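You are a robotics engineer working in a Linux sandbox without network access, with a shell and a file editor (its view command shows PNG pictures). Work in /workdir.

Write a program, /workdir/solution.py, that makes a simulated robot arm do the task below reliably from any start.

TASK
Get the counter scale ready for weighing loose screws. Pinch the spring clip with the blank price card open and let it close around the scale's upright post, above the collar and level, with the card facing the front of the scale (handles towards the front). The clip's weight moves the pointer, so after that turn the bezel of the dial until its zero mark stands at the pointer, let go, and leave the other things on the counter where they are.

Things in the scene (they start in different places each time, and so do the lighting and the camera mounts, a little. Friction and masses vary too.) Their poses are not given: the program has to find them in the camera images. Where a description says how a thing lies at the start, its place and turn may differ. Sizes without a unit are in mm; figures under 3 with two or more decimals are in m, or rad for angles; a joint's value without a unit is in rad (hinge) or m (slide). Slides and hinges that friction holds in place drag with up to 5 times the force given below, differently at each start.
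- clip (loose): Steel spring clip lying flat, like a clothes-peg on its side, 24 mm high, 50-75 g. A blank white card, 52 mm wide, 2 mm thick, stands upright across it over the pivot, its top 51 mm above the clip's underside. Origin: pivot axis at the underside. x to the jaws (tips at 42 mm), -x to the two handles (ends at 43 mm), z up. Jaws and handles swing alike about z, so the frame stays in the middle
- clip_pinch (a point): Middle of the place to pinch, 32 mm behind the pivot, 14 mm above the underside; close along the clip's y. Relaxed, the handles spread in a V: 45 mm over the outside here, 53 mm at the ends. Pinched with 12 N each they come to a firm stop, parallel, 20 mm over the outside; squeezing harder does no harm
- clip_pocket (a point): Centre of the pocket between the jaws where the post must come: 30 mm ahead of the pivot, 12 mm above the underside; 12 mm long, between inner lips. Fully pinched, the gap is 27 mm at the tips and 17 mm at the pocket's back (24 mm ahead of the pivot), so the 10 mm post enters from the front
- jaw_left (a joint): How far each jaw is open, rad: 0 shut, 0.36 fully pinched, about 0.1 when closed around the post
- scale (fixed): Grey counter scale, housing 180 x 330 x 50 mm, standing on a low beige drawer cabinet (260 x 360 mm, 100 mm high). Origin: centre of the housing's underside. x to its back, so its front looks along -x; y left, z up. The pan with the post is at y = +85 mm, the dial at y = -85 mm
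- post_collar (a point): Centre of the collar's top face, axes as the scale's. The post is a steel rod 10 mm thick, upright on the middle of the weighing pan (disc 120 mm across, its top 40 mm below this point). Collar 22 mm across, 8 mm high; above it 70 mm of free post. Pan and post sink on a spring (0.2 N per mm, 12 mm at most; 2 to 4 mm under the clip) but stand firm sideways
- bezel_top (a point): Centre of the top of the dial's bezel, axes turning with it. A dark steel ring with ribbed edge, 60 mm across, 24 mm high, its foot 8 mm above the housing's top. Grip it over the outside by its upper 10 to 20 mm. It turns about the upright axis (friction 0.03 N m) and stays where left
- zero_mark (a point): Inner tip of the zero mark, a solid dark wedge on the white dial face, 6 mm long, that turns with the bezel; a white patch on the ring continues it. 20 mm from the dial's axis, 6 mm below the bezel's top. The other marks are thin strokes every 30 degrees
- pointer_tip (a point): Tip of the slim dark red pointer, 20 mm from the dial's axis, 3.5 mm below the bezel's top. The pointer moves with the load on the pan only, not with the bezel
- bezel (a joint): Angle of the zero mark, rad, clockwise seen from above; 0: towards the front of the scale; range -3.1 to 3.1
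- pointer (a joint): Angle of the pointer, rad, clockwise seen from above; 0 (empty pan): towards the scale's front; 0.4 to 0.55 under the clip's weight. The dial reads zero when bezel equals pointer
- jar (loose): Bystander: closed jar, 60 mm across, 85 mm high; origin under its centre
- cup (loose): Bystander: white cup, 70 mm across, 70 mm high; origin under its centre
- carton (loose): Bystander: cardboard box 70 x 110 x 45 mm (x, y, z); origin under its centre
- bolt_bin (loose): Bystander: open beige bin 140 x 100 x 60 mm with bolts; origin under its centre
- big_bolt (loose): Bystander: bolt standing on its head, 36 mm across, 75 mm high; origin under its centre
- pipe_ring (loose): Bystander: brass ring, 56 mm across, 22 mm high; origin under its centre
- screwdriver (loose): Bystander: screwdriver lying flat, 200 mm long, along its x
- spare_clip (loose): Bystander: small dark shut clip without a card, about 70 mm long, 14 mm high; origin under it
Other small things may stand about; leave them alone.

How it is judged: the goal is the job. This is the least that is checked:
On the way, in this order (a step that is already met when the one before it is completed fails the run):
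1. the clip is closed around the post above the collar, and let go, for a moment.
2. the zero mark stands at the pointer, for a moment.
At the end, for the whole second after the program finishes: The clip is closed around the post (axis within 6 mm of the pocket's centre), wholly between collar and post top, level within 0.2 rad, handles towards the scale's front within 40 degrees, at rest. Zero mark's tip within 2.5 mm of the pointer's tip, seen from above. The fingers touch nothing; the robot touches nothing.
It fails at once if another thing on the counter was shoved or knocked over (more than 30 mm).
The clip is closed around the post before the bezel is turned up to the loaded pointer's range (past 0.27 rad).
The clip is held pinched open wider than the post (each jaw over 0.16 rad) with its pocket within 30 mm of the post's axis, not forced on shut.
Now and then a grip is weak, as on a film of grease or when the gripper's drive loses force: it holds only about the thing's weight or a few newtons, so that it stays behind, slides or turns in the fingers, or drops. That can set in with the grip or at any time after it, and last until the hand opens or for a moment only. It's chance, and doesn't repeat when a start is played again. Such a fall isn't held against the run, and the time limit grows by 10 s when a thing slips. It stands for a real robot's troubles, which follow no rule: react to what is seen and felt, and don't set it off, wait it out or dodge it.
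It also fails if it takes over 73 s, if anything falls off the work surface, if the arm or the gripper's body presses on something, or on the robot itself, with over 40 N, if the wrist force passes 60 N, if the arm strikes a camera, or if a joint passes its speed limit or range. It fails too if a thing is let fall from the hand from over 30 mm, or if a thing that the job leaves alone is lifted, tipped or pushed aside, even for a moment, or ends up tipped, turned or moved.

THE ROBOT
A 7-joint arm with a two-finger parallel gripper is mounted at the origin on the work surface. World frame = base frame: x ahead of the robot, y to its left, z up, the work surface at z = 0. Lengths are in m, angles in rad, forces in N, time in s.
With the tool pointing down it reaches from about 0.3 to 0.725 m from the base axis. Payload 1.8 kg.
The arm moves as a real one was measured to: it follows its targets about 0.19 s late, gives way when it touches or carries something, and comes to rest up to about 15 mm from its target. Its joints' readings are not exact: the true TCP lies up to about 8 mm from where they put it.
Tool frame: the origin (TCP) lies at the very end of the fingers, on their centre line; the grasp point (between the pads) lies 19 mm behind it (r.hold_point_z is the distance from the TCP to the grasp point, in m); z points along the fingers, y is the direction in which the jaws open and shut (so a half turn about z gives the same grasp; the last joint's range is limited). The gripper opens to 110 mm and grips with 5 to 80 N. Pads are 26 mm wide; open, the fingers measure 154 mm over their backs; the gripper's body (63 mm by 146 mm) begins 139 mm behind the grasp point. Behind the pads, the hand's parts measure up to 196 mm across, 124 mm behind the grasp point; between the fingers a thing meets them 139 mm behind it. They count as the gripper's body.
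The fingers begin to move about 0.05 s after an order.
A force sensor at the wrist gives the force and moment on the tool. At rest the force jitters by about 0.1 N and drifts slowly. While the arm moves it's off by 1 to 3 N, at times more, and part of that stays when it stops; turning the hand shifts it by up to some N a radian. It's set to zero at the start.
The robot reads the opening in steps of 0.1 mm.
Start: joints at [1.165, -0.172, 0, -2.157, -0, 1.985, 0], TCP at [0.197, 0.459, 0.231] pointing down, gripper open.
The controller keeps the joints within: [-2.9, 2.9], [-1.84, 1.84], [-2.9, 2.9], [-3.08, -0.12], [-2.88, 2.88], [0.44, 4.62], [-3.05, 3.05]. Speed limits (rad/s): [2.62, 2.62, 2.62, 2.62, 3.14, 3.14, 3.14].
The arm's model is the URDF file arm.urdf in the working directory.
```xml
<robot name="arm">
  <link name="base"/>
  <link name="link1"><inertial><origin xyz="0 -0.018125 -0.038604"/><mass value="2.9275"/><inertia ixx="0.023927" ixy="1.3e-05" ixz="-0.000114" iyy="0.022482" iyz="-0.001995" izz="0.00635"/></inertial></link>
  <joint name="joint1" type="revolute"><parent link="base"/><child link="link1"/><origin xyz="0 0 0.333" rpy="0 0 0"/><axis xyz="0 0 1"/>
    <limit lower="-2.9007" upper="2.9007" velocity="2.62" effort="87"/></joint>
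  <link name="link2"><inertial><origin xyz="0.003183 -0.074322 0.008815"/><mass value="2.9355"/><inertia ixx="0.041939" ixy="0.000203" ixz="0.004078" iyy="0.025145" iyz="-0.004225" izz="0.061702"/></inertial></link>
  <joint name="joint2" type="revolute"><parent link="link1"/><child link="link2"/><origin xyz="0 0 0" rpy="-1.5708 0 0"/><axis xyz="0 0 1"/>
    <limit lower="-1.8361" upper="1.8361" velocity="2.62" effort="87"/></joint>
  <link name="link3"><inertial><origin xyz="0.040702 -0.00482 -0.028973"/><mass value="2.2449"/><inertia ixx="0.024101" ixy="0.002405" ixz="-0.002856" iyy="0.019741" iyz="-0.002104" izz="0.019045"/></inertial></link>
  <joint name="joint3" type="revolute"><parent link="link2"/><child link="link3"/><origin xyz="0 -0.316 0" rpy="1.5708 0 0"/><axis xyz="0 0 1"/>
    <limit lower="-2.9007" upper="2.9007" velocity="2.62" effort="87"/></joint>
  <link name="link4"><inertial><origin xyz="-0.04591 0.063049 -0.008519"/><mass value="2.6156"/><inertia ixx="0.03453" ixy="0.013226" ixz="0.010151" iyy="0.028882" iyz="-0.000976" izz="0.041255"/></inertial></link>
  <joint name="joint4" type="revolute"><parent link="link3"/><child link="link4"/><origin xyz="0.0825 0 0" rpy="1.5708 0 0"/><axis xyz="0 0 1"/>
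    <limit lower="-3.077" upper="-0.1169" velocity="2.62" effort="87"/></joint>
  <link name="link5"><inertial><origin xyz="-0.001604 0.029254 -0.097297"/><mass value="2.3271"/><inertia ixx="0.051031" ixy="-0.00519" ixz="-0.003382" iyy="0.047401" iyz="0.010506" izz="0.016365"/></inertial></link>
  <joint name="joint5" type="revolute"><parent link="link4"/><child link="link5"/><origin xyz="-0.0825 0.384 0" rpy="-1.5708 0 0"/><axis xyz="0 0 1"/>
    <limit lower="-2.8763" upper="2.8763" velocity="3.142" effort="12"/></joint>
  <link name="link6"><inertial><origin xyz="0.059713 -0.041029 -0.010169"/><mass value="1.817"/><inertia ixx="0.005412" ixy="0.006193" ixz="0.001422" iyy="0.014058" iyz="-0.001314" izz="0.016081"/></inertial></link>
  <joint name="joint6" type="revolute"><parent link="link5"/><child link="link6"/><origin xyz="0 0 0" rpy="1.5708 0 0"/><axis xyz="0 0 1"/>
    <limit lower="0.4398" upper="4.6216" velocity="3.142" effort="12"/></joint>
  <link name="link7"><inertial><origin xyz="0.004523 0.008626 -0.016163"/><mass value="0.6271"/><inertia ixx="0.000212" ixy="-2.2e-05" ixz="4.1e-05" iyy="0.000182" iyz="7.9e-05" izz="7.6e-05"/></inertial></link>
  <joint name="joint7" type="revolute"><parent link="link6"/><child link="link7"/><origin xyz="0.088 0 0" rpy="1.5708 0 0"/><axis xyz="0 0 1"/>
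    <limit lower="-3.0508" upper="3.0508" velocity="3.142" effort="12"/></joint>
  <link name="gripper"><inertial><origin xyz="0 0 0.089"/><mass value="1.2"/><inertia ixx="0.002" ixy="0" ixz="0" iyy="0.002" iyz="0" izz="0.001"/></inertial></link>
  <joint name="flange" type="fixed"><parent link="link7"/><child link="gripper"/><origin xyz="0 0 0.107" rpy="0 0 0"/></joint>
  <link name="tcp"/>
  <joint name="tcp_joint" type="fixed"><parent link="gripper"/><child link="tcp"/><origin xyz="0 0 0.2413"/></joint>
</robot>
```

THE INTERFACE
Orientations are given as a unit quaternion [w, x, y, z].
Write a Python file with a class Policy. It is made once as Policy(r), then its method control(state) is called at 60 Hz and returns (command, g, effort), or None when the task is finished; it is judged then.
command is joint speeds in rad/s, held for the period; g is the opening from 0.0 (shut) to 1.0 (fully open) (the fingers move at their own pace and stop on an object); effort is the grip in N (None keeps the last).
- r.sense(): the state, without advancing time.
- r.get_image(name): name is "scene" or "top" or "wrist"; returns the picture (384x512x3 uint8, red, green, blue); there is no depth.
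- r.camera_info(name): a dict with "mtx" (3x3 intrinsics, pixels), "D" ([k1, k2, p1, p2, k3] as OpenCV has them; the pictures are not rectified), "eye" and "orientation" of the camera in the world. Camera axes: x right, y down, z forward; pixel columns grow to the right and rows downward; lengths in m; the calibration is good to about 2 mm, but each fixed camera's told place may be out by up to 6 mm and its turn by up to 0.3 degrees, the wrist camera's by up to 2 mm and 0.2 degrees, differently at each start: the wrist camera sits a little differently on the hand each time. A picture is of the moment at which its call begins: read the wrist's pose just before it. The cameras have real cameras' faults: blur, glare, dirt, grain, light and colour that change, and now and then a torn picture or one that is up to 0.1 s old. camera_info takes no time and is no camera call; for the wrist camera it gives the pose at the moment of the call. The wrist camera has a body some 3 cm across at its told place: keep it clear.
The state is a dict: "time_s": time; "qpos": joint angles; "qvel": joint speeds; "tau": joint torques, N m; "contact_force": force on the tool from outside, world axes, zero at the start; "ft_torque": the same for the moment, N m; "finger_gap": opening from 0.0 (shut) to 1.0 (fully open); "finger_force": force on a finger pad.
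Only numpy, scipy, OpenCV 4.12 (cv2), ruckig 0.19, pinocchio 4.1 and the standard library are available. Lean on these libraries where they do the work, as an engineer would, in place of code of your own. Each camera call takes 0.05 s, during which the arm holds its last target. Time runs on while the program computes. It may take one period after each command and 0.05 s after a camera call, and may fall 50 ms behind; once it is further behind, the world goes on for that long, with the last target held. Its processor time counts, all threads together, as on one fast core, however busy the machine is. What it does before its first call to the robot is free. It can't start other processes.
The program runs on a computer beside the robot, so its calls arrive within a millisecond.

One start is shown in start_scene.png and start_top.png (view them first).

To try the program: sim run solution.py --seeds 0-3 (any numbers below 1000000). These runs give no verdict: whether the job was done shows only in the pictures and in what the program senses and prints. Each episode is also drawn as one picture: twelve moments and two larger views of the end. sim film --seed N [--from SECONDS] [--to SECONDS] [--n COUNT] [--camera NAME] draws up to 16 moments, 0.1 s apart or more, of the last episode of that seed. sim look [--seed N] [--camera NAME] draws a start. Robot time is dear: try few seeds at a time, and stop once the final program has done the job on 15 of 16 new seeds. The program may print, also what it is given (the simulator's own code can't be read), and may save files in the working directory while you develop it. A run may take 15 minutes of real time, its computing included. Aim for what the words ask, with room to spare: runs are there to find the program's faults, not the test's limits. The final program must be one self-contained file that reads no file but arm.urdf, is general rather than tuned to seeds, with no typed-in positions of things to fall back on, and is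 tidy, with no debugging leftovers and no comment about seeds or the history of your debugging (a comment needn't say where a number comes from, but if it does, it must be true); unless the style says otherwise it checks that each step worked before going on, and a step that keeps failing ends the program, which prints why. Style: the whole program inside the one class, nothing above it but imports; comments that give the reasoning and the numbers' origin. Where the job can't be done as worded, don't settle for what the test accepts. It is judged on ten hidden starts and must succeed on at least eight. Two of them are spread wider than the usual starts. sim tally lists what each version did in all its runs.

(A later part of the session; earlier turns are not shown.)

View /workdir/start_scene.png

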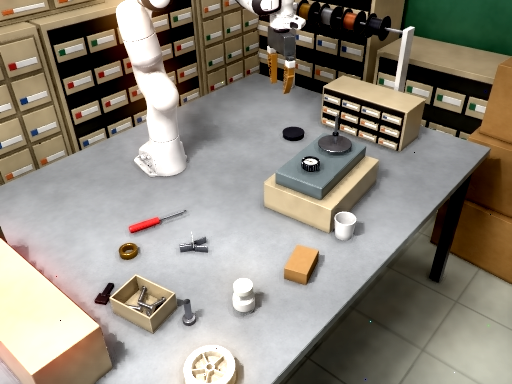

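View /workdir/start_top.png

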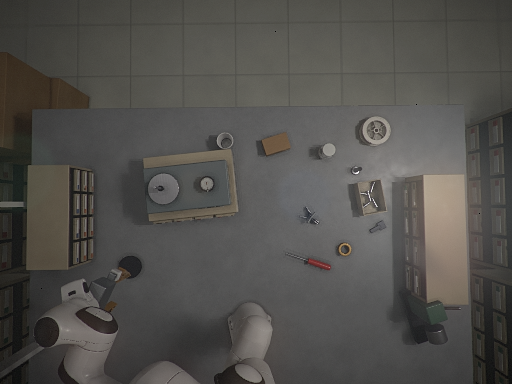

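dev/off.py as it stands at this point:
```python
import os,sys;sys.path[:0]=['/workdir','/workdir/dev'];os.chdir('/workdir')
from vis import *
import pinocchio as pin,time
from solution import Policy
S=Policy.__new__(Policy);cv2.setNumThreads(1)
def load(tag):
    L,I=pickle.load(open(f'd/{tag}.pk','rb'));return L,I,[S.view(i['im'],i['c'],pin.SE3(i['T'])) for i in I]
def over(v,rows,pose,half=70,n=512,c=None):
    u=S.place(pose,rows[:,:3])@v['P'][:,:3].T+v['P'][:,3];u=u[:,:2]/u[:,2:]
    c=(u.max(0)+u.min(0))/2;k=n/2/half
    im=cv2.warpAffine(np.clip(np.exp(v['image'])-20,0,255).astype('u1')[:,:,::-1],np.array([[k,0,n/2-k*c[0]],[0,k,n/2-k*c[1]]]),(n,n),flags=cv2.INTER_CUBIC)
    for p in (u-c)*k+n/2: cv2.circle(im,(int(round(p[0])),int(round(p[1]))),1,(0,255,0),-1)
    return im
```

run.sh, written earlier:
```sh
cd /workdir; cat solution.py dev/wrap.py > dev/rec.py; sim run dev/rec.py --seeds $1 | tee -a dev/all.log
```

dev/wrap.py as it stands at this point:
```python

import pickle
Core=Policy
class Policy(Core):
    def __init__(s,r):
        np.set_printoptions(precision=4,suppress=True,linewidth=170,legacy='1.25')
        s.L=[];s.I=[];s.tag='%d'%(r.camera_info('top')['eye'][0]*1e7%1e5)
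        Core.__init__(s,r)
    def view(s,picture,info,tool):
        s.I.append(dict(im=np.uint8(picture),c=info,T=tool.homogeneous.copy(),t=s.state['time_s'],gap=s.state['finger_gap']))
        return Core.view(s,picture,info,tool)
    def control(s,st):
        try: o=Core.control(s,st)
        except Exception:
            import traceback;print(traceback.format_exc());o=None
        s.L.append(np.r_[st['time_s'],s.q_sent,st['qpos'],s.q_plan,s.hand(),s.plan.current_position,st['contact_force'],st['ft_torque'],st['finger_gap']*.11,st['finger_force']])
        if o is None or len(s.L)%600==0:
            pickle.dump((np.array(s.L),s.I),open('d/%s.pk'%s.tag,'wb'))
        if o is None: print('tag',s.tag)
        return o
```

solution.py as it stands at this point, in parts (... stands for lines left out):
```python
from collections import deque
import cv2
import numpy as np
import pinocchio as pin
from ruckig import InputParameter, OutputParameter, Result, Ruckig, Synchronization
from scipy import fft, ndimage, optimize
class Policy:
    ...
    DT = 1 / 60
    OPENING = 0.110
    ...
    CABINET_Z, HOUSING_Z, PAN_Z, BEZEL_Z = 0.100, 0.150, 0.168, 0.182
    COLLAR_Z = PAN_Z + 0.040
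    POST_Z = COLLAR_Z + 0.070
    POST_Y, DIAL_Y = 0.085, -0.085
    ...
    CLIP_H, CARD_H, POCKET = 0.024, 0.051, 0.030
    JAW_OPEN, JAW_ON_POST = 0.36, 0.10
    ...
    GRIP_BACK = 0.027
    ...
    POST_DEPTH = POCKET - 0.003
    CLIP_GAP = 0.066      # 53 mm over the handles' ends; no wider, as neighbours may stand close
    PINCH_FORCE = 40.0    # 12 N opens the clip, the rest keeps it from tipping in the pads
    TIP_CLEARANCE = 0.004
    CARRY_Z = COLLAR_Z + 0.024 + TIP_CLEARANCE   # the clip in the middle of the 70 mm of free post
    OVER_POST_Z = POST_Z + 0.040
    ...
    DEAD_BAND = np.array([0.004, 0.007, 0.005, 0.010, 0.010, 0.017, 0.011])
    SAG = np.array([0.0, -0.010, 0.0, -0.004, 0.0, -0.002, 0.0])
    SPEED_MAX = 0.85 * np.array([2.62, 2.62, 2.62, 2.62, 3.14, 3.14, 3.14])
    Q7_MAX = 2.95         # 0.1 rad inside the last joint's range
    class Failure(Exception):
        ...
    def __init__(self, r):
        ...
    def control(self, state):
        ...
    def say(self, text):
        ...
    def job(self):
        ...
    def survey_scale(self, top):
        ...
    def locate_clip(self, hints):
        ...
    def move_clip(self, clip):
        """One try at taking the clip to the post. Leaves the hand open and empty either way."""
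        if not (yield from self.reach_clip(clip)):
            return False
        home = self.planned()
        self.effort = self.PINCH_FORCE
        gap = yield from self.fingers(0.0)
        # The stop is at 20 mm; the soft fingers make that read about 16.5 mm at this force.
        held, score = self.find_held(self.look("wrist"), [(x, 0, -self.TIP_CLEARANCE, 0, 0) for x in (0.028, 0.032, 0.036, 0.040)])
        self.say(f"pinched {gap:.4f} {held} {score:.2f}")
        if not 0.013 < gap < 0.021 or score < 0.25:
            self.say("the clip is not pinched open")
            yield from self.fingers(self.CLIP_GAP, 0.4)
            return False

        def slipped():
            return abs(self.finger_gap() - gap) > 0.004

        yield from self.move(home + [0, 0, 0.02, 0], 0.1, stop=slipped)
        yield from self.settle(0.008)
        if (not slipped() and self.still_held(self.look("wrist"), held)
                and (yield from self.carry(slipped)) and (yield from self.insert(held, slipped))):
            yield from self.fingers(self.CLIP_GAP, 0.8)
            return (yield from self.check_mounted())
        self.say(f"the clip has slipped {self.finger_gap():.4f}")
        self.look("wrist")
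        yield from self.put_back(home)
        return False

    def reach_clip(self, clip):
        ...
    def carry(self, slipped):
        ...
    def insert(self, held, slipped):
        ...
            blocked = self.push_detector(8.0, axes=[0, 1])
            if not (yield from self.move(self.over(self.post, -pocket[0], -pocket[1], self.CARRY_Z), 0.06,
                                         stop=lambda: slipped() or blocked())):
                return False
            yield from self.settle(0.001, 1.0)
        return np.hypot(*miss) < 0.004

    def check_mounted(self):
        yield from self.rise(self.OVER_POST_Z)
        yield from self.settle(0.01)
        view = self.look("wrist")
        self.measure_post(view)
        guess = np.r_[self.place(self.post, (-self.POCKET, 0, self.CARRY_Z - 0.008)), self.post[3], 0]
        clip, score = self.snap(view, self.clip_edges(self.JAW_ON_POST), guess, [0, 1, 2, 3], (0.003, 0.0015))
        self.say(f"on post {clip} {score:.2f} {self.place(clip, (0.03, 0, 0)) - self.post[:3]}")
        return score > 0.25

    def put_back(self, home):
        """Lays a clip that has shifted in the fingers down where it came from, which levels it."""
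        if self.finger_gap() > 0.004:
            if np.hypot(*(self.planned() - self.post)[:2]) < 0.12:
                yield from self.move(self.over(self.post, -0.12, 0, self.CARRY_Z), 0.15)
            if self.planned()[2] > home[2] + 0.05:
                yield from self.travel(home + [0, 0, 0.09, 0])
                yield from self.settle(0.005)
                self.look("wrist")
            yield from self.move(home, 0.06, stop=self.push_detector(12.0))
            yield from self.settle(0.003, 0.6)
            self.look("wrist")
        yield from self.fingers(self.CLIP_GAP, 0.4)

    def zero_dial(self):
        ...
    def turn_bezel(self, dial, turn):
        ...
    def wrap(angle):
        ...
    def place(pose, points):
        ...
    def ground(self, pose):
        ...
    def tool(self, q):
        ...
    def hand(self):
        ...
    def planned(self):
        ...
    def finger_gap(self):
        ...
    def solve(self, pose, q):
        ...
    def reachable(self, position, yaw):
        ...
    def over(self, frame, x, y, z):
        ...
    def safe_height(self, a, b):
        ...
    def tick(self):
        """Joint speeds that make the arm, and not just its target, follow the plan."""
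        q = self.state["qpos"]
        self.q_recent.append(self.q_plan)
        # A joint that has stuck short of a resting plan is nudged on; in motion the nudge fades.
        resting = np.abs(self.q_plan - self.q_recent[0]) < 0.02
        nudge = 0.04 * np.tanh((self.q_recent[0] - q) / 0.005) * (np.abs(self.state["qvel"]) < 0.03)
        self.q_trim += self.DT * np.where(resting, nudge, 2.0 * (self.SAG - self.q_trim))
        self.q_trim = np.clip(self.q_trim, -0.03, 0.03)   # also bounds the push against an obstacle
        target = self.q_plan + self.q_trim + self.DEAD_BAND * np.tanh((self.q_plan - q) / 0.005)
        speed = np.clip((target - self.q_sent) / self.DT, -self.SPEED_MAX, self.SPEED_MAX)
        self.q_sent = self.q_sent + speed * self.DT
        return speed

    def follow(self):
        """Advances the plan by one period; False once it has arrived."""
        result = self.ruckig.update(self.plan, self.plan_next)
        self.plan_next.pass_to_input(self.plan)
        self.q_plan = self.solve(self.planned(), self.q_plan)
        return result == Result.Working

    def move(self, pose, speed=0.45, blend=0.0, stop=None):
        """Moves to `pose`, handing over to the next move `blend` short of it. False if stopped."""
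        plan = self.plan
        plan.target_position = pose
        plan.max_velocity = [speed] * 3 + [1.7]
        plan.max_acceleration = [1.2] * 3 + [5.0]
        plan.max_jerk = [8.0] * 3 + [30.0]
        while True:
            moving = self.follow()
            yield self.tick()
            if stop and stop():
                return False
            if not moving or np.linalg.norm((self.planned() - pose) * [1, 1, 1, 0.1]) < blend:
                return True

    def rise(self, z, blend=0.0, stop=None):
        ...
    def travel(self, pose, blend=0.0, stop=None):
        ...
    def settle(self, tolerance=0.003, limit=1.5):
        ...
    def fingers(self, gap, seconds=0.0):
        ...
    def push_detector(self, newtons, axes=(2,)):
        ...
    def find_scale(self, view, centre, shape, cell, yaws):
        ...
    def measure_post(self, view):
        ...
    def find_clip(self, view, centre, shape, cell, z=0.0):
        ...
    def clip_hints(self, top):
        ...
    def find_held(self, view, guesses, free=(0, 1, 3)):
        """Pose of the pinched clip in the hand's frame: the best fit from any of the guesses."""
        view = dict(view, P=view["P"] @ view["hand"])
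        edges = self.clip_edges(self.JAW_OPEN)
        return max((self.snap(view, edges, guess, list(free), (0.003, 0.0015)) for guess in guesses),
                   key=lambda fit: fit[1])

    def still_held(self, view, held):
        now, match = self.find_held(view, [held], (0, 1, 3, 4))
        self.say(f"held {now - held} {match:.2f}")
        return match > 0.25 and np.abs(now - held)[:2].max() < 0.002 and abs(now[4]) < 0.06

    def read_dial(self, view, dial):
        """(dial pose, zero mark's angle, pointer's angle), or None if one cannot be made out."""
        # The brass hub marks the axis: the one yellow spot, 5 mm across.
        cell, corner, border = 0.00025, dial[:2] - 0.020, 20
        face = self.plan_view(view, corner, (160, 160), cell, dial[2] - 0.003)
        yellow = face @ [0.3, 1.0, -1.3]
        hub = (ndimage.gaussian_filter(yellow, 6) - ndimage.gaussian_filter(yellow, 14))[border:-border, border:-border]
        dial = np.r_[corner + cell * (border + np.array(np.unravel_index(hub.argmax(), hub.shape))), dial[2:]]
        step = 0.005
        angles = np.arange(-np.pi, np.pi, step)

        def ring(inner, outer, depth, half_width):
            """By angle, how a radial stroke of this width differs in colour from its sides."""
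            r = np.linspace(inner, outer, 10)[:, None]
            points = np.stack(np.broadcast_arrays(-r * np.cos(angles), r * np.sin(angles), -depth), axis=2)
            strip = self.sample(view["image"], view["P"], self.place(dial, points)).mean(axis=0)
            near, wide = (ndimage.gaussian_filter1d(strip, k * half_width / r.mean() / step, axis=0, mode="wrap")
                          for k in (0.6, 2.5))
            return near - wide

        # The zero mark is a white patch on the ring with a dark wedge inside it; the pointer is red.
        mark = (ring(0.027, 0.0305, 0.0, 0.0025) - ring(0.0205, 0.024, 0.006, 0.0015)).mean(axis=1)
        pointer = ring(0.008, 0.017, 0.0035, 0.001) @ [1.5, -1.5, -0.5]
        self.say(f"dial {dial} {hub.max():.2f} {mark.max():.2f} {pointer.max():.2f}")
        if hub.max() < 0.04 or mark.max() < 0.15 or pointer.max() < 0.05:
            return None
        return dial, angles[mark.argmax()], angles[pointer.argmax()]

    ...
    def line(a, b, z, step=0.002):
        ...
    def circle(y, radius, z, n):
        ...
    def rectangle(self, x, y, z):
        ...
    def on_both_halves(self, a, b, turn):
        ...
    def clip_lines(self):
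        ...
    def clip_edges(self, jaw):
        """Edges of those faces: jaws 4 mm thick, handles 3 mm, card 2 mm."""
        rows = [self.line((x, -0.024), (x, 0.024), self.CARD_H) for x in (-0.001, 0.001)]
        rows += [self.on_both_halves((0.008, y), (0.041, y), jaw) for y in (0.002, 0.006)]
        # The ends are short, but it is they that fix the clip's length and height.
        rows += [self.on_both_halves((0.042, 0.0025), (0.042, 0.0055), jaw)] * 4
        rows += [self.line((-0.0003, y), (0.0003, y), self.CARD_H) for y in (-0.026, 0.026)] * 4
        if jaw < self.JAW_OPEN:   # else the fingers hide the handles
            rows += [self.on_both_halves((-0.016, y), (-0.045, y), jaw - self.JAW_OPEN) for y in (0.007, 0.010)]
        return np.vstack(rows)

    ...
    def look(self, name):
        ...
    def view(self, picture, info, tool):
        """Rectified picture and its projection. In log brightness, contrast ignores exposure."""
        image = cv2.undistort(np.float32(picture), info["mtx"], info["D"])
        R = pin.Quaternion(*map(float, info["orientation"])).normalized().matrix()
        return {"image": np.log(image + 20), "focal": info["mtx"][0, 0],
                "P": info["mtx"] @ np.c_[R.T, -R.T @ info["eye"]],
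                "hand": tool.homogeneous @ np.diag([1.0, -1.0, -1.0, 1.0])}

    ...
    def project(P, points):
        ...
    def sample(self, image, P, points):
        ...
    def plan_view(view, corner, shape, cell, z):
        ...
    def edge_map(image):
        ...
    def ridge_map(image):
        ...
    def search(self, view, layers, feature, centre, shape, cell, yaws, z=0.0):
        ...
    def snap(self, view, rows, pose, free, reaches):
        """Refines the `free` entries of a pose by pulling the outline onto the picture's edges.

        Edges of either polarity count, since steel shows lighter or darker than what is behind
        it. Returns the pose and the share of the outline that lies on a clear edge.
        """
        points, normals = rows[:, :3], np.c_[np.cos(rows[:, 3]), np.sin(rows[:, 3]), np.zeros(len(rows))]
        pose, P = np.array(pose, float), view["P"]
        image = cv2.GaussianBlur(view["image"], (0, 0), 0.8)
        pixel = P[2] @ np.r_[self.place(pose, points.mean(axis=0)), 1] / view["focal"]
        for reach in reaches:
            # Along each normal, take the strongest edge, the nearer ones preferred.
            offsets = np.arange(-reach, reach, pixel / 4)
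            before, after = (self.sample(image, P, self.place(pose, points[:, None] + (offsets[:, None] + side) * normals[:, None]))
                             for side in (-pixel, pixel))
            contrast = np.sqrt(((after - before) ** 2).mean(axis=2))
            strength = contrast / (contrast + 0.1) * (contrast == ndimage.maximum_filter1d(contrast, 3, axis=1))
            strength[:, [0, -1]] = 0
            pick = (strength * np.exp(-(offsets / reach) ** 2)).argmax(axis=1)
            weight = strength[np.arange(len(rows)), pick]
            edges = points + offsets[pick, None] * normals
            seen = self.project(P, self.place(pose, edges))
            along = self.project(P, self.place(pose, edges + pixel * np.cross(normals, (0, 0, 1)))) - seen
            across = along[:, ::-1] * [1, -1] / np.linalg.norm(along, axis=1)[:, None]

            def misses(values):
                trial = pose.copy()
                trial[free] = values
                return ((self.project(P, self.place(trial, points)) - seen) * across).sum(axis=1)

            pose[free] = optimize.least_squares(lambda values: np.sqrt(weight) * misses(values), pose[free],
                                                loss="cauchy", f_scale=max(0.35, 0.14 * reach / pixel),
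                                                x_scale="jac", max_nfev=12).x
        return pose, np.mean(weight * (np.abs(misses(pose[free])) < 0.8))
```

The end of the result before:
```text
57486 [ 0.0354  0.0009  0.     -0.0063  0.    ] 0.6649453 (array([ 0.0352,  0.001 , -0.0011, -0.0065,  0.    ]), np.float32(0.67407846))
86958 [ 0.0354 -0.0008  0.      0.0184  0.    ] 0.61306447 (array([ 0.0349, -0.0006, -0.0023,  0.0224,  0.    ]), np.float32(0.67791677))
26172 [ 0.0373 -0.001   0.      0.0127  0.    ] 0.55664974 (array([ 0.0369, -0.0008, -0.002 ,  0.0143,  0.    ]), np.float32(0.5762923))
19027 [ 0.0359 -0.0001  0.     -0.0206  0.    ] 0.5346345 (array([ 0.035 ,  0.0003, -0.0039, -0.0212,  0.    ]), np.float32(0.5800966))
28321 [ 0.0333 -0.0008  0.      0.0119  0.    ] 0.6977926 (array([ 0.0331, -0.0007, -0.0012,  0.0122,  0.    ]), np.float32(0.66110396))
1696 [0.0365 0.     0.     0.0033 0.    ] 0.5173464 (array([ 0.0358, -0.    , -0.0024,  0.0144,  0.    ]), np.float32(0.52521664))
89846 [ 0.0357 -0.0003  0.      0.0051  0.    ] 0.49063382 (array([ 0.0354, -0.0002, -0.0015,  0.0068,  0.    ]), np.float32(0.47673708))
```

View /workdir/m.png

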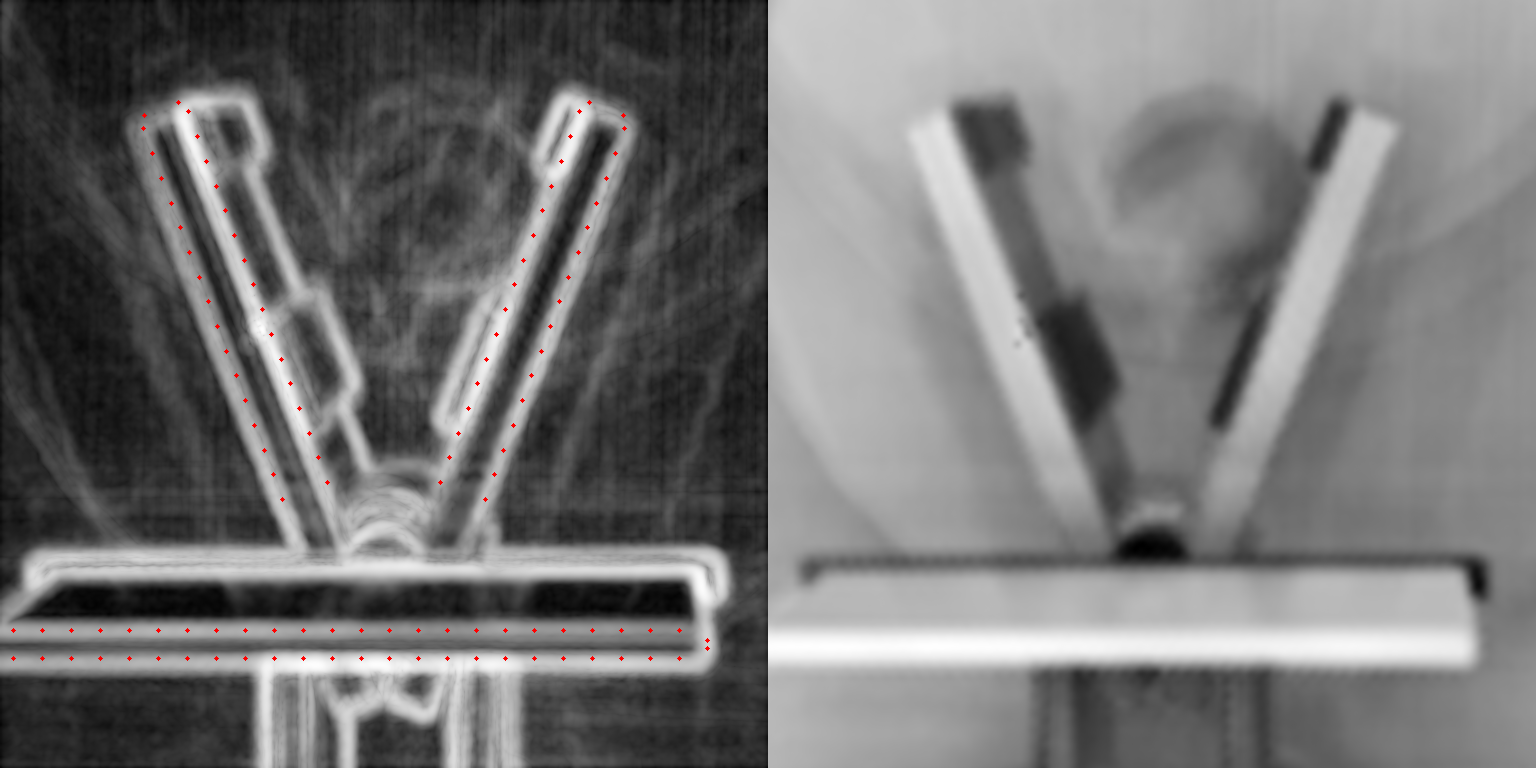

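```bash
cd /workdir; python - <<'E'
s=open('solution.py').read()
a=s.index("        points, normals = rows[:, :3]")
s=s[:a]+'''        points, normals = rows[:, :3], np.c_[np.cos(rows[:, 3]), np.sin(rows[:, 3]), np.zeros(len(rows))]
        pose, P = np.array(pose, float), view["P"]
        pixel = P[2] @ np.r_[self.place(pose, points.mean(axis=0)), 1] / view["focal"]
        for reach in reaches:
            start = self.project(P, self.place(pose, points))
            along = self.project(P, self.place(pose, points + pixel * np.cross(normals, (0, 0, 1)))) - start
            along /= np.linalg.norm(along, axis=1)[:, None]
            across = along[:, ::-1] * [1, -1]
            # On each normal take the clearest edge that runs the right way, the nearer preferred.
            offsets = np.arange(-reach, reach, pixel / 4)
            probes = self.place(pose, points[:, None] + offsets[:, None] * normals[:, None])
            slope = np.stack([self.sample(image, P, probes) for image in view["slope"]])
            right, wrong = (np.linalg.norm(np.einsum("dnkc,nd->nkc", slope, way), axis=2) for way in (across, along))
            contrast = np.maximum(right - 1.5 * wrong, 0)
            strength = contrast / (contrast + 2 * view["grain"]) * (right == ndimage.maximum_filter1d(right, 3, axis=1))
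            strength[:, [0, -1]] = 0
            pick = np.arange(len(rows)), (strength * np.exp(-(offsets / reach) ** 2)).argmax(axis=1)
            weight, seen = strength[pick], self.project(P, probes[pick])

            def misses(values):
                trial = pose.copy()
                trial[free] = values
                return ((self.project(P, self.place(trial, points)) - seen) * across).sum(axis=1)

            pose[free] = optimize.least_squares(lambda values: np.sqrt(weight) * misses(values), pose[free],
                                                loss="cauchy", f_scale=max(0.35, 0.14 * reach / pixel),
                                                x_scale="jac", max_nfev=12).x
        return pose, np.mean(weight * (np.abs(misses(pose[free])) < 1.0))
'''
s=s.replace('''        image = cv2.undistort(np.float32(picture), info["mtx"], info["D"])
''','''        image = np.log(cv2.undistort(np.float32(picture), info["mtx"], info["D"]) + 20)
        slope = [cv2.Sobel(cv2.GaussianBlur(image, (0, 0), 0.7), -1, *order) for order in ((1, 0), (0, 1))]
        grain = np.median(np.linalg.norm(slope[0][::4, ::4], axis=2)) + 0.02
''')
s=s.replace('''{"image": np.log(image + 20), "focal"''','''{"image": image, "slope": slope, "grain": grain, "focal"''')
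s=s.replace('''        rows = [self.line((x, -0.024), (x, 0.024), self.CARD_H) for x in (-0.001, 0.001)]
''','''        rows = [self.line((x, -0.024), (x, 0.024), z)
                for x, z in ((-0.001, self.CARD_H), (0.001, self.CARD_H), (0.001, 0.032))]
''').replace('jaws 4 mm thick, handles 3 mm, card 2 mm."""','jaws 4 mm thick, handles 3 mm, card 2 mm, in a dark holder 32 mm high."""')
open('solution.py','w').write(s)
E
cat > dev/t3.py <<'E'
from off import *
S.say=lambda t:None
for t in sys.argv[1:]:
    L,I,V=load(t);print('--',t,V[3]['grain'])
    ks=[k for k in range(len(I)) if .14<I[k]['gap']<.16]
    G=[(x,0,-.002,0,0) for x in (.028,.032,.036,.04)]
    h,sc=S.find_held(V[ks[0]],G,(0,1,3));print(h,sc,[round(S.find_held(V[ks[0]],[g])[1],2) for g in G],'neg',[round(S.find_held(V[k],G)[1],2) for k in (1,2,3,ks[-1]+1)])
    e=S.clip_edges(.36)[:,:3]
    for k in ks[:5]:
        n,sc=S.find_held(V[k],[h],(0,1,3,4));P=V[k]['P']@V[k]['hand']
        print('   ',n-h,round(sc,2),np.linalg.norm(S.project(P,S.place(n,e))-S.project(P,S.place(h,e)),axis=1).max().round(1),'wrong',round(S.find_held(V[k],[h+[0,0,.005,0,.2]],(0,1,3,4))[1],2))
    H=V[ks[-1]]['hand'];yaw=np.arctan2(H[1,0],H[0,0]);S.post=np.r_[(H@[.064,0,0,1])[:2],0,yaw]
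    for k in (1,ks[-1]+1,ks[-1]+2):
        if k>ks[-1]+1 and I[k]['T'][2,3]<.3: continue
        S.measure_post(V[k]);rims = np.vstack([S.circle(0, 0.060, S.PAN_Z, 120), S.circle(0, 0.011, S.COLLAR_Z, 40)]);pm=S.snap(V[k],rims,S.post,[0,1,2],(.002,))[1]
        f=[S.snap(V[k],S.clip_edges(.1),np.r_[S.place(S.post,(-.03,0,z)),yaw,0],[0,1,2,3,4],(.003,.0015)) for z in (.216,.228)]
        c,sc=max(f,key=lambda f:f[1]);print('  on post',k,round(pm,2),c[2:]-[0,yaw,0],round(sc,2),S.place(c,(.03,0,.012))-S.post[:3],[round(x[1],2) for x in f])
E
cd dev; python t3.py 83299 57486 86958 26172 19027 28321 1696 89846 63420
```

```text
-- 83299 0.06169072
[ 0.0403  0.0006 -0.002  -0.0256  0.    ] 0.7793337737813465 [np.float64(0.19), np.float64(0.24), np.float64(0.38), np.float64(0.78)] neg [np.float64(0.27), np.float64(0.1), np.float64(0.11), np.float64(0.29)]
    [ 0.     -0.      0.      0.0006 -0.    ] 0.77 0.0 wrong 0.28
    [-0.0001 -0.0003  0.      0.0053  0.0003] 0.67 0.7 wrong 0.26
    [-0.0003 -0.0003  0.      0.0068  0.0037] 0.67 0.8 wrong 0.31
  on post 1 0.11 [ 0.2166 -0.02    0.0872] 0.13 [-0.0024 -0.0017  0.2259] [np.float64(0.13), np.float64(0.13)]
  on post 8 0.1 [ 0.2199 -0.0406 -0.1152] 0.14 [0.0019 0.0004 0.2353] [np.float64(0.13), np.float64(0.14)]
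  on post 9 0.12 [0.2711 0.0373 0.1337] 0.18 [ 0.0028 -0.0026  0.279 ] [np.float64(0.14), np.float64(0.18)]
-- 57486 0.058979135
[ 0.0352  0.0011 -0.002  -0.0065  0.    ] 0.767731538503475 [np.float64(0.43), np.float64(0.34), np.float64(0.77), np.float64(0.47)] neg [np.float64(0.31), np.float64(0.15), np.float64(0.26), np.float64(0.36)]
    [ 0.0015  0.      0.      0.0048 -0.0322] 0.73 1.4 wrong 0.34
    [ 0.0016 -0.      0.     -0.0039 -0.0287] 0.79 1.5 wrong 0.63
    [ 0.0015  0.      0.     -0.0062 -0.0306] 0.82 1.4 wrong 0.42
  on post 1 0.92 [ 0.2317 -0.0351  0.0799] 0.09 [-0.0022 -0.0021  0.2403] [np.float64(0.09), np.float64(0.07)]
  on post 7 0.75 [0.2304 0.0015 0.0139] 0.48 [-0.0016 -0.0001  0.2426] [np.float64(0.43), np.float64(0.48)]
  on post 8 0.76 [0.2284 0.011  0.1187] 0.65 [-0.0037  0.0006  0.2382] [np.float64(0.63), np.float64(0.65)]
-- 86958 0.06067144
[ 0.0351 -0.0007 -0.002   0.0235  0.    ] 0.8259906862839402 [np.float64(0.26), np.float64(0.34), np.float64(0.83), np.float64(0.24)] neg [np.float64(0.21), np.float64(0.14), np.float64(0.23), np.float64(0.27)]
    [ 0.0005  0.      0.     -0.0011 -0.0102] 0.82 0.4 wrong 0.38
    [ 0.0009 -0.0002  0.     -0.0021 -0.02  ] 0.61 0.8 wrong 0.37
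    [-0.0001 -0.0001  0.     -0.0109  0.0001] 0.56 1.0 wrong 0.32
  on post 1 0.89 [ 0.2224 -0.0132 -0.0343] 0.13 [0.     0.0001 0.2355] [np.float64(0.11), np.float64(0.13)]
  on post 7 0.69 [0.2346 0.0177 0.1466] 0.41 [-0.003  -0.0008  0.243 ] [np.float64(0.39), np.float64(0.41)]
  on post 8 0.73 [0.2314 0.022  0.1262] 0.5 [-0.0039  0.0004  0.2417] [np.float64(0.43), np.float64(0.5)]
-- 26172 0.058541484
[ 0.037  -0.0008 -0.002   0.0149  0.    ] 0.7934420194269904 [np.float64(0.19), np.float64(0.38), np.float64(0.79), np.float64(0.41)] neg [np.float64(0.27), np.float64(0.06), np.float64(0.18), np.float64(0.34)]
    [-0.0005 -0.      0.      0.0016  0.0127] 0.81 0.4 wrong 0.41
    [-0.0011  0.0001  0.      0.0057  0.0219] 0.67 1.1 wrong 0.34
    [-0.0011  0.0001  0.      0.0041  0.0219] 0.64 1.0 wrong 0.24
  on post 1 0.89 [ 0.2047  0.0035 -0.0881] 0.11 [-0.0002  0.0022  0.2174] [np.float64(0.11), np.float64(0.11)]
  on post 7 0.72 [0.2267 0.0377 0.0899] 0.49 [-0.003   0.0008  0.2359] [np.float64(0.46), np.float64(0.49)]
  on post 8 0.73 [0.2333 0.0365 0.1163] 0.59 [-0.0038  0.0007  0.2437] [np.float64(0.53), np.float64(0.59)]
-- 19027 0.06841597
[ 0.0356 -0.     -0.002  -0.0179  0.    ] 0.7653668625454024 [np.float64(0.39), np.float64(0.45), np.float64(0.77), np.float64(0.36)] neg [np.float64(0.24), np.float64(0.15), np.float64(0.23), np.float64(0.2)]
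    [-0.0011  0.0001  0.     -0.0008  0.0216] 0.69 1.0 wrong 0.42
    [ 0.0001 -0.      0.     -0.0018 -0.003 ] 0.67 0.2 wrong 0.28
    [-0.0002 -0.0002  0.     -0.003   0.0036] 0.67 0.6 wrong 0.41
    [-0.0004 -0.0001  0.     -0.0018  0.0087] 0.72 0.5 wrong 0.28
  on post 1 0.83 [ 0.2208 -0.0132  0.0992] 0.09 [-0.003  -0.0021  0.2309] [np.float64(0.09), np.float64(0.09)]
  on post 8 0.72 [ 0.2091 -0.0094  0.0337] 0.47 [-0.0022  0.0004  0.2224] [np.float64(0.47), np.float64(0.46)]
-- 28321 0.0552996
[ 0.0331 -0.0007 -0.002   0.0162  0.    ] 0.7718553574032603 [np.float64(0.38), np.float64(0.77), np.float64(0.45), np.float64(0.36)] neg [np.float64(0.33), np.float64(0.13), np.float64(0.34), np.float64(0.22)]
    [ 0.0011  0.0001  0.     -0.0026 -0.0231] 0.76 1.0 wrong 0.36
    [ 0.0008  0.0001  0.     -0.0043 -0.0174] 0.82 0.8 wrong 0.32
    [ 0.0013  0.0001  0.     -0.023  -0.0213] 0.66 2.2 wrong 0.37
    [ 0.0018 -0.0002  0.     -0.0132 -0.031 ] 0.73 2.2 wrong 0.3
    [ 0.0017  0.0001  0.     -0.0138 -0.0269] 0.69 2.1 wrong 0.36
  on post 1 0.5 [0.2248 0.0014 0.0523] 0.08 [-0.0037  0.001   0.2223] [np.float64(0.08), np.float64(0.07)]
  on post 9 0.49 [0.2351 0.0338 0.0286] 0.46 [-0.0007  0.0018  0.2398] [np.float64(0.46), np.float64(0.46)]
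-- 1696 0.06103134
[ 0.0362 -0.0001 -0.002   0.0122  0.    ] 0.8031359170992877 [np.float64(0.27), np.float64(0.36), np.float64(0.8), np.float64(0.31)] neg [np.float64(0.3), np.float64(0.15), np.float64(0.23), np.float64(0.25)]
    [-0.0005 -0.      0.      0.003   0.0131] 0.82 0.4 wrong 0.25
    [-0.0004 -0.      0.      0.0043  0.0116] 0.78 0.5 wrong 0.3
    [ 0.0005 -0.0002  0.     -0.0055 -0.0047] 0.69 0.9 wrong 0.32
    [ 0.0008 -0.0001  0.     -0.0062 -0.0164] 0.67 0.8 wrong 0.2
    [ 0.0006 -0.0002  0.     -0.0045 -0.0123] 0.67 0.7 wrong 0.23
  on post 1 0.87 [ 0.2394 -0.0096  0.0322] 0.11 [-0.0012 -0.0022  0.2508] [np.float64(0.1), np.float64(0.11)]
  on post 26 0.71 [0.2428 0.0228 0.1638] 0.5 [-0.0033 -0.0002  0.2542] [np.float64(0.42), np.float64(0.5)]
-- 89846 0.05999014
[ 0.0353 -0.0002 -0.002   0.0078  0.    ] 0.7044347462660505 [np.float64(0.35), np.float64(0.36), np.float64(0.7), np.float64(0.48)] neg [np.float64(0.2), np.float64(0.13), np.float64(0.23), np.float64(0.22)]
    [ 0.0002 -0.      0.      0.0005 -0.003 ] 0.7 0.2 wrong 0.45
    [-0.0001  0.      0.      0.      0.0013] 0.69 0.0 wrong 0.39
    [ 0.0006 -0.0003  0.      0.0035 -0.0138] 0.63 0.7 wrong 0.33
    [ 0.0008 -0.0004  0.      0.0064 -0.0181] 0.68 0.9 wrong 0.29
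    [ 0.0008 -0.0003  0.      0.0082 -0.0187] 0.67 0.9 wrong 0.33
  on post 1 0.87 [0.2249 0.0026 0.1368] 0.08 [-0.0044 -0.0008  0.2309] [np.float64(0.08), np.float64(0.05)]
  on post 9 0.7 [0.2472 0.016  0.1507] 0.55 [-0.0024 -0.0006  0.2564] [np.float64(0.41), np.float64(0.55)]
-- 63420 0.063413255
[ 0.0373 -0.0001 -0.002   0.0053  0.    ] 0.7063344208744882 [np.float64(0.2), np.float64(0.28), np.float64(0.71), np.float64(0.33)] neg [np.float64(0.32), np.float64(0.27), np.float64(0.29), np.float64(0.25)]
    [-0.0002  0.0001  0.     -0.0003  0.007 ] 0.67 0.3 wrong 0.23
    [ 0.0004  0.0003  0.      0.009  -0.0087] 0.71 1.1 wrong 0.29
    [-0.0011  0.0001  0.      0.009   0.0152] 0.62 1.5 wrong 0.38
    [-0.0011  0.0001  0.      0.006   0.0146] 0.66 1.4 wrong 0.22
  on post 1 0.91 [ 0.1806 -0.0348 -0.1255] 0.15 [-0.      0.005   0.1954] [np.float64(0.15), np.float64(0.11)]
  on post 8 0.67 [ 0.23   -0.0009  0.1313] 0.63 [-0.0055  0.0003  0.2403] [np.float64(0.42), np.float64(0.63)]
```

```bash
cd /workdir; python - <<'E'
s=open('solution.py').read()
def rep(a,b):
    global s
    assert a in s,a
    s=s.replace(a,b)
def block(a,b,new):
    global s
    s=s[:s.index(a)]+new+s[s.index(b):]
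rep('''        self.q_plan = self.solve(self.planned(), self.q_plan)
        return result == Result.Working
''','''        self.q_plan = self.solve(self.planned(), self.q_plan)
        if result != Result.Working:   # Ruckig can choke on a start from rounding residue
            self.plan.current_velocity = self.plan.current_acceleration = [0.0] * 4
        return result == Result.Working
''')
rep('''        plan.target_position = pose
''','''        if np.allclose(pose, self.planned(), atol=1e-4) and not any(plan.current_velocity):
            return True
        plan.target_position = pose
''')
rep('''(np.abs(self.state["qvel"]) < 0.03)''','''(np.abs(self.state["qvel"]) < 0.012)''')
rep('''[(x, 0, -self.TIP_CLEARANCE, 0, 0) for x in (0.028, 0.032, 0.036, 0.040)])''','''[(x, 0, -0.002, 0, 0) for x in np.arange(0.028, 0.045, 0.002)])''')
rep("gap < 0.021 or score < 0.25","gap < 0.021 or score < 0.45")
block("    def still_held","    def read_dial",'''    def still_held(self, view, held):
        """Whether the clip shows where it did when pinched; 4 pixels are 2 mm, or 0.05 rad of tilt."""
        now, match = self.find_held(view, [held], (0, 1, 3, 4))
        points = self.clip_edges(self.JAW_OPEN)[:, :3]
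        before, after = (self.project(view["P"] @ view["hand"], self.place(pose, points)) for pose in (held, now))
        self.say(f"held {np.linalg.norm(after - before, axis=1).max():.1f} {match:.2f}")
        return match > 0.42 and np.linalg.norm(after - before, axis=1).max() < 4

    def find_mounted(self, view):
        """Pose of the pocket's centre in the post's frame, for a clip closed around the post."""
        frame = pin.SE3(pin.rpy.rpyToMatrix(0.0, 0.0, self.post[3]), self.post[:3]).homogeneous
        view = dict(view, P=view["P"] @ frame)
        edges = self.clip_edges(self.JAW_ON_POST) - [self.POCKET, 0, self.CLIP_H / 2, 0]
        fits = (self.snap(view, edges, (0, 0, z, 0, pitch), [0, 2, 3, 4], (0.003, 0.0015))
                for z in self.COLLAR_Z + np.arange(0.012, 0.050, 0.005) for pitch in (0.0, -0.12))
        return max(fits, key=lambda fit: fit[1])

''')
block("    def check_mounted","    def put_back",'''    def check_mounted(self):
        """Looks at the post from the dial's side, since height and tilt only show at a slant."""
        yield from self.rise(self.OVER_POST_Z, 0.01)
        yield from self.move(self.over(self.post, -0.08, -0.14, self.OVER_POST_Z))
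        yield from self.settle(0.01)
        view = self.look("wrist")
        self.measure_post(view)
        pocket, match = self.find_mounted(view)
        self.say(f"on post {pocket} {match:.2f}")
        return match > 0.3

''')
rep('''        self.say(f"dial {dial} {hub.max():.2f} {mark.max():.2f} {pointer.max():.2f}")
        if hub.max() < 0.04 or mark.max() < 0.15 or pointer.max() < 0.05:
            return None
''','''        # Glare dims everything alike, so a peak is judged against its best rival elsewhere.
        rivals = [curve[np.abs(self.wrap(angles - angles[curve.argmax()])) > 0.35].max() / curve.max()
                  for curve in (mark, pointer)]
        self.say(f"dial {dial} {hub.max():.2f} {mark.max():.2f} {pointer.max():.2f} {np.array(rivals)}")
        if max(rivals) > 0.8:
            return None
''')
open('solution.py','w').write(s)
w=open('dev/wrap.py').read()
w=w.replace("    def view(","""    def job(s):
        yield from Core.job(s)
        print('END',s.state['time_s'])
        if AUDIT:
            s.gap=.11
            for y in (-.15,.19):
                yield from s.rise(s.OVER_POST_Z,.01)
                yield from s.move(s.over(s.post,-.09,y,s.OVER_POST_Z)); yield from s.settle(.01)
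                v=s.look('wrist');s.measure_post(v);print('AUDIT',s.find_mounted(v))
    def view(""").replace("import pickle","import pickle\nAUDIT=True")
open('dev/wrap.py','w').write(w)
E
cd dev; python -c "
from off import *
S.say=print
for t in '83299 57486 86958 26172 19027 28321 1696 89846 63420'.split():
    L,I,V=load(t);d=I[-1]['T'][:3,3]
    for k in range(len(I)):
        if I[k]['gap']>.5 and I[k]['t']>20 and np.linalg.norm(I[k]['T'][:3,3]-d)<.07:
            c=d+(0 if t in('83299','57486','86958','26172') or k else 0)
            S.read_dial(V[k],np.r_[c[:2],.18,0])
"; cd ..; sh run.sh 20-21
```

```text
dial [0.4702 0.1499 0.18   0.    ] 0.15 0.71 0.23 [0.1418 0.0731]
dial [0.4687 0.1487 0.18   0.    ] 0.17 0.68 0.24 [0.2038 0.2018]
dial [0.469  0.1504 0.18   0.    ] 0.15 0.37 0.19 [0.3376 0.1856]
dial [0.4705 0.1497 0.18   0.    ] 0.14 0.41 0.18 [0.2378 0.1648]
dial [0.5971 0.007  0.18   0.    ] 0.18 0.84 0.21 [0.1939 0.0562]
dial [0.5956 0.006  0.18   0.    ] 0.21 0.83 0.21 [0.1572 0.0592]
dial [0.5974 0.0083 0.18   0.    ] 0.19 0.94 0.26 [0.1758 0.0589]
dial [0.5981 0.0073 0.18   0.    ] 0.17 0.93 0.19 [0.1409 0.0833]
dial [0.5279 0.1136 0.18   0.    ] 0.14 0.77 0.19 [0.1283 0.1122]
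dial [0.5274 0.1128 0.18   0.    ] 0.11 0.71 0.15 [0.1625 0.0872]
dial [0.5264 0.1148 0.18   0.    ] 0.14 0.29 0.16 [0.3466 0.1358]
dial [0.5274 0.1146 0.18   0.    ] 0.15 0.41 0.18 [0.2269 0.1418]
dial [0.5972 0.1068 0.18   0.    ] 0.16 0.79 0.17 [0.1551 0.049 ]
dial [0.5972 0.1058 0.18   0.    ] 0.19 0.76 0.20 [0.2312 0.2043]
dial [0.5954 0.1086 0.18   0.    ] 0.17 0.63 0.24 [0.2758 0.1576]
dial [0.5964 0.1081 0.18   0.    ] 0.17 0.62 0.19 [0.2371 0.0468]
dial [0.542  0.1649 0.18   0.    ] 0.16 0.81 0.17 [0.154  0.0341]
dial [0.5427 0.1656 0.18   0.    ] 0.16 0.69 0.20 [0.1946 0.0624]
dial [0.4597 0.1276 0.18   0.    ] 0.18 0.87 0.21 [0.1448 0.0392]
dial [0.4597 0.1286 0.18   0.    ] 0.18 0.89 0.21 [0.1754 0.0483]
dial [0.5358 0.0312 0.18   0.    ] 0.17 0.82 0.23 [0.1631 0.0542]
dial [0.5355 0.0314 0.18   0.    ] 0.17 0.81 0.23 [0.1743 0.0572]
dial [0.6387 0.0627 0.18   0.    ] 0.07 0.27 0.08 [0.3082 0.1336]
dial [0.6382 0.0632 0.18   0.    ] 0.08 0.24 0.08 [0.2308 0.1503]
dial [0.6087 0.0733 0.18   0.    ] 0.15 0.82 0.20 [0.1184 0.0861]
dial [0.6085 0.0735 0.18   0.    ] 0.15 0.50 0.19 [0.1881 0.1008]
seed 20: ran (36.4 s, 0.55 s of it while the program computed)
  peaks (forces smoothed over 0.04 s; joint_speed as a share of its limit): {'wrist_N': 5.56, 'joint_speed': 0.53}
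  printed:
    [ 0.0 s] hints [(array([ 0.513, -0.342,  0.   ,  0.48 ]), 0.3950207307934761), (array([0.171, 0.66 , 0.   , 1.56 ]), 0.22657359018921852), (array([ 0.729, -0.333,  0.   ,  1.56 ]), 0.21004266291856766)]
    [ 2.3 s] post [0.5826 0.3057 0.0014 0.07  ] 0.90
    [ 5.2 s] clip [ 0.513 -0.342  0.     0.48 ] 0.70
    [ 6.9 s] clip [ 0.5126 -0.3399  0.      0.4941] 0.69 0.83
    [ 9.7 s] touch 0.0025
    [11.1 s] pinched 0.0165 [ 0.0357 -0.0002 -0.002  -0.0006  0.    ] 0.63
    [12.1 s] held 0.5 0.62
    [16.1 s] held 0.7 0.52
    [16.1 s] post [0.5832 0.3082 0.0028 0.07  ] 0.83
    [16.1 s] miss [-0.0493 -0.007 ]
    [18.3 s] held 0.8 0.67
    [18.3 s] post [0.5832 0.3062 0.0029 0.07  ] 0.78
    [18.3 s] miss [-0.001  0.001]
    [21.3 s] post [0.5827 0.3002 0.0105 0.07  ] 0.43
    [21.3 s] on post [-0.0018  0.      0.2372  0.0216  0.0252] 0.46
    [23.1 s] dial [0.5946 0.1332 0.1925 0.07  ] 0.16 0.63 0.16 [0.2706 0.0492]
    [23.1 s] pointer at 0.47 rad, zero mark at -0.71 rad
    [30.1 s] dial [0.5946 0.1319 0.1925 0.07  ] 0.13 0.75 0.18 [0.1807 0.0654]
    [30.1 s] pointer at 0.48 rad, zero mark at 0.45 rad
    END 30.1
    [32.3 s] post [0.5821 0.2992 0.0127 0.07  ] 0.41
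    AUDIT (array([-0.0015,  0.    ,  0.236 ,  0.0229, -0.0785]), 0.46518406654712946)
    [34.8 s] post [ 0.5844  0.2955 -0.0021  0.07  ] 0.16
    AUDIT (array([ 0.0011,  0.    ,  0.2237, -0.0226, -0.0047]), 0.36459472782951685)
    [34.8 s] done
    tag 7039
seed 21: ran (32.83 s, 0.5 s of it while the program computed)
  peaks (forces smoothed over 0.04 s; joint_speed as a share of its limit): {'wrist_N': 5.08, 'joint_speed': 0.67}
  printed:
    [ 0.0 s] hints [(array([ 0.633, -0.24 ,  0.   ,  0.96 ]), 0.43262002896517515), (array([0.177, 0.672, 0.   , 1.56 ]), 0.2594922259449959), (array([0.726, 0.033, 0.   , 3.12 ]), 0.2565455585718155)]
    [ 2.7 s] post [ 0.5674  0.2005 -0.0003 -0.11  ] 0.87
    [ 5.2 s] clip [ 0.629 -0.254  0.     1.08 ] 0.48
    [ 6.8 s] clip [ 0.6271 -0.2511  0.      1.0298] 0.66 0.79
    [ 9.5 s] touch 0.0028
    [10.9 s] pinched 0.0165 [ 0.0351 -0.0001 -0.002  -0.0033  0.    ] 0.79
    [11.8 s] held 0.3 0.69
    [15.4 s] held 1.5 0.71
    [15.4 s] post [ 0.568   0.2034  0.0012 -0.11  ] 0.79
    [15.4 s] miss [-0.0502  0.0012]
    [17.6 s] held 0.9 0.76
    [17.6 s] post [ 0.568   0.2015  0.0003 -0.11  ] 0.74
    [17.6 s] miss [-0.0009  0.0016]
    [20.6 s] post [ 0.564   0.2006 -0.0014 -0.11  ] 0.62
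    [20.6 s] on post [-0.0022  0.      0.238   0.0002 -0.0928] 0.60
    [22.1 s] dial [ 0.5361  0.0311  0.1806 -0.11  ] 0.17 0.81 0.22 [0.2232 0.048 ]
    [22.1 s] pointer at 0.49 rad, zero mark at 0.08 rad
    [27.0 s] dial [ 0.5359  0.0314  0.1806 -0.11  ] 0.17 0.81 0.24 [0.1255 0.0488]
    [27.0 s] pointer at 0.46 rad, zero mark at 0.46 rad
    END 27.0417
    [29.1 s] post [ 0.5638  0.2012 -0.0031 -0.11  ] 0.63
    AUDIT (array([-0.0008,  0.    ,  0.2456,  0.0195, -0.1366]), 0.4642481796649717)
    [31.3 s] post [ 0.5673  0.2031 -0.0037 -0.11  ] 0.31
    AUDIT (array([-0.0001,  0.    ,  0.2427,  0.0143, -0.1418]), 0.34124331293391513)
    [31.3 s] done
    tag 1696
seed 20 drawn, picture: /workdir/pics/film_16_20.png
seed 21 drawn, picture: /workdir/pics/film_16_21.png
2 run
```

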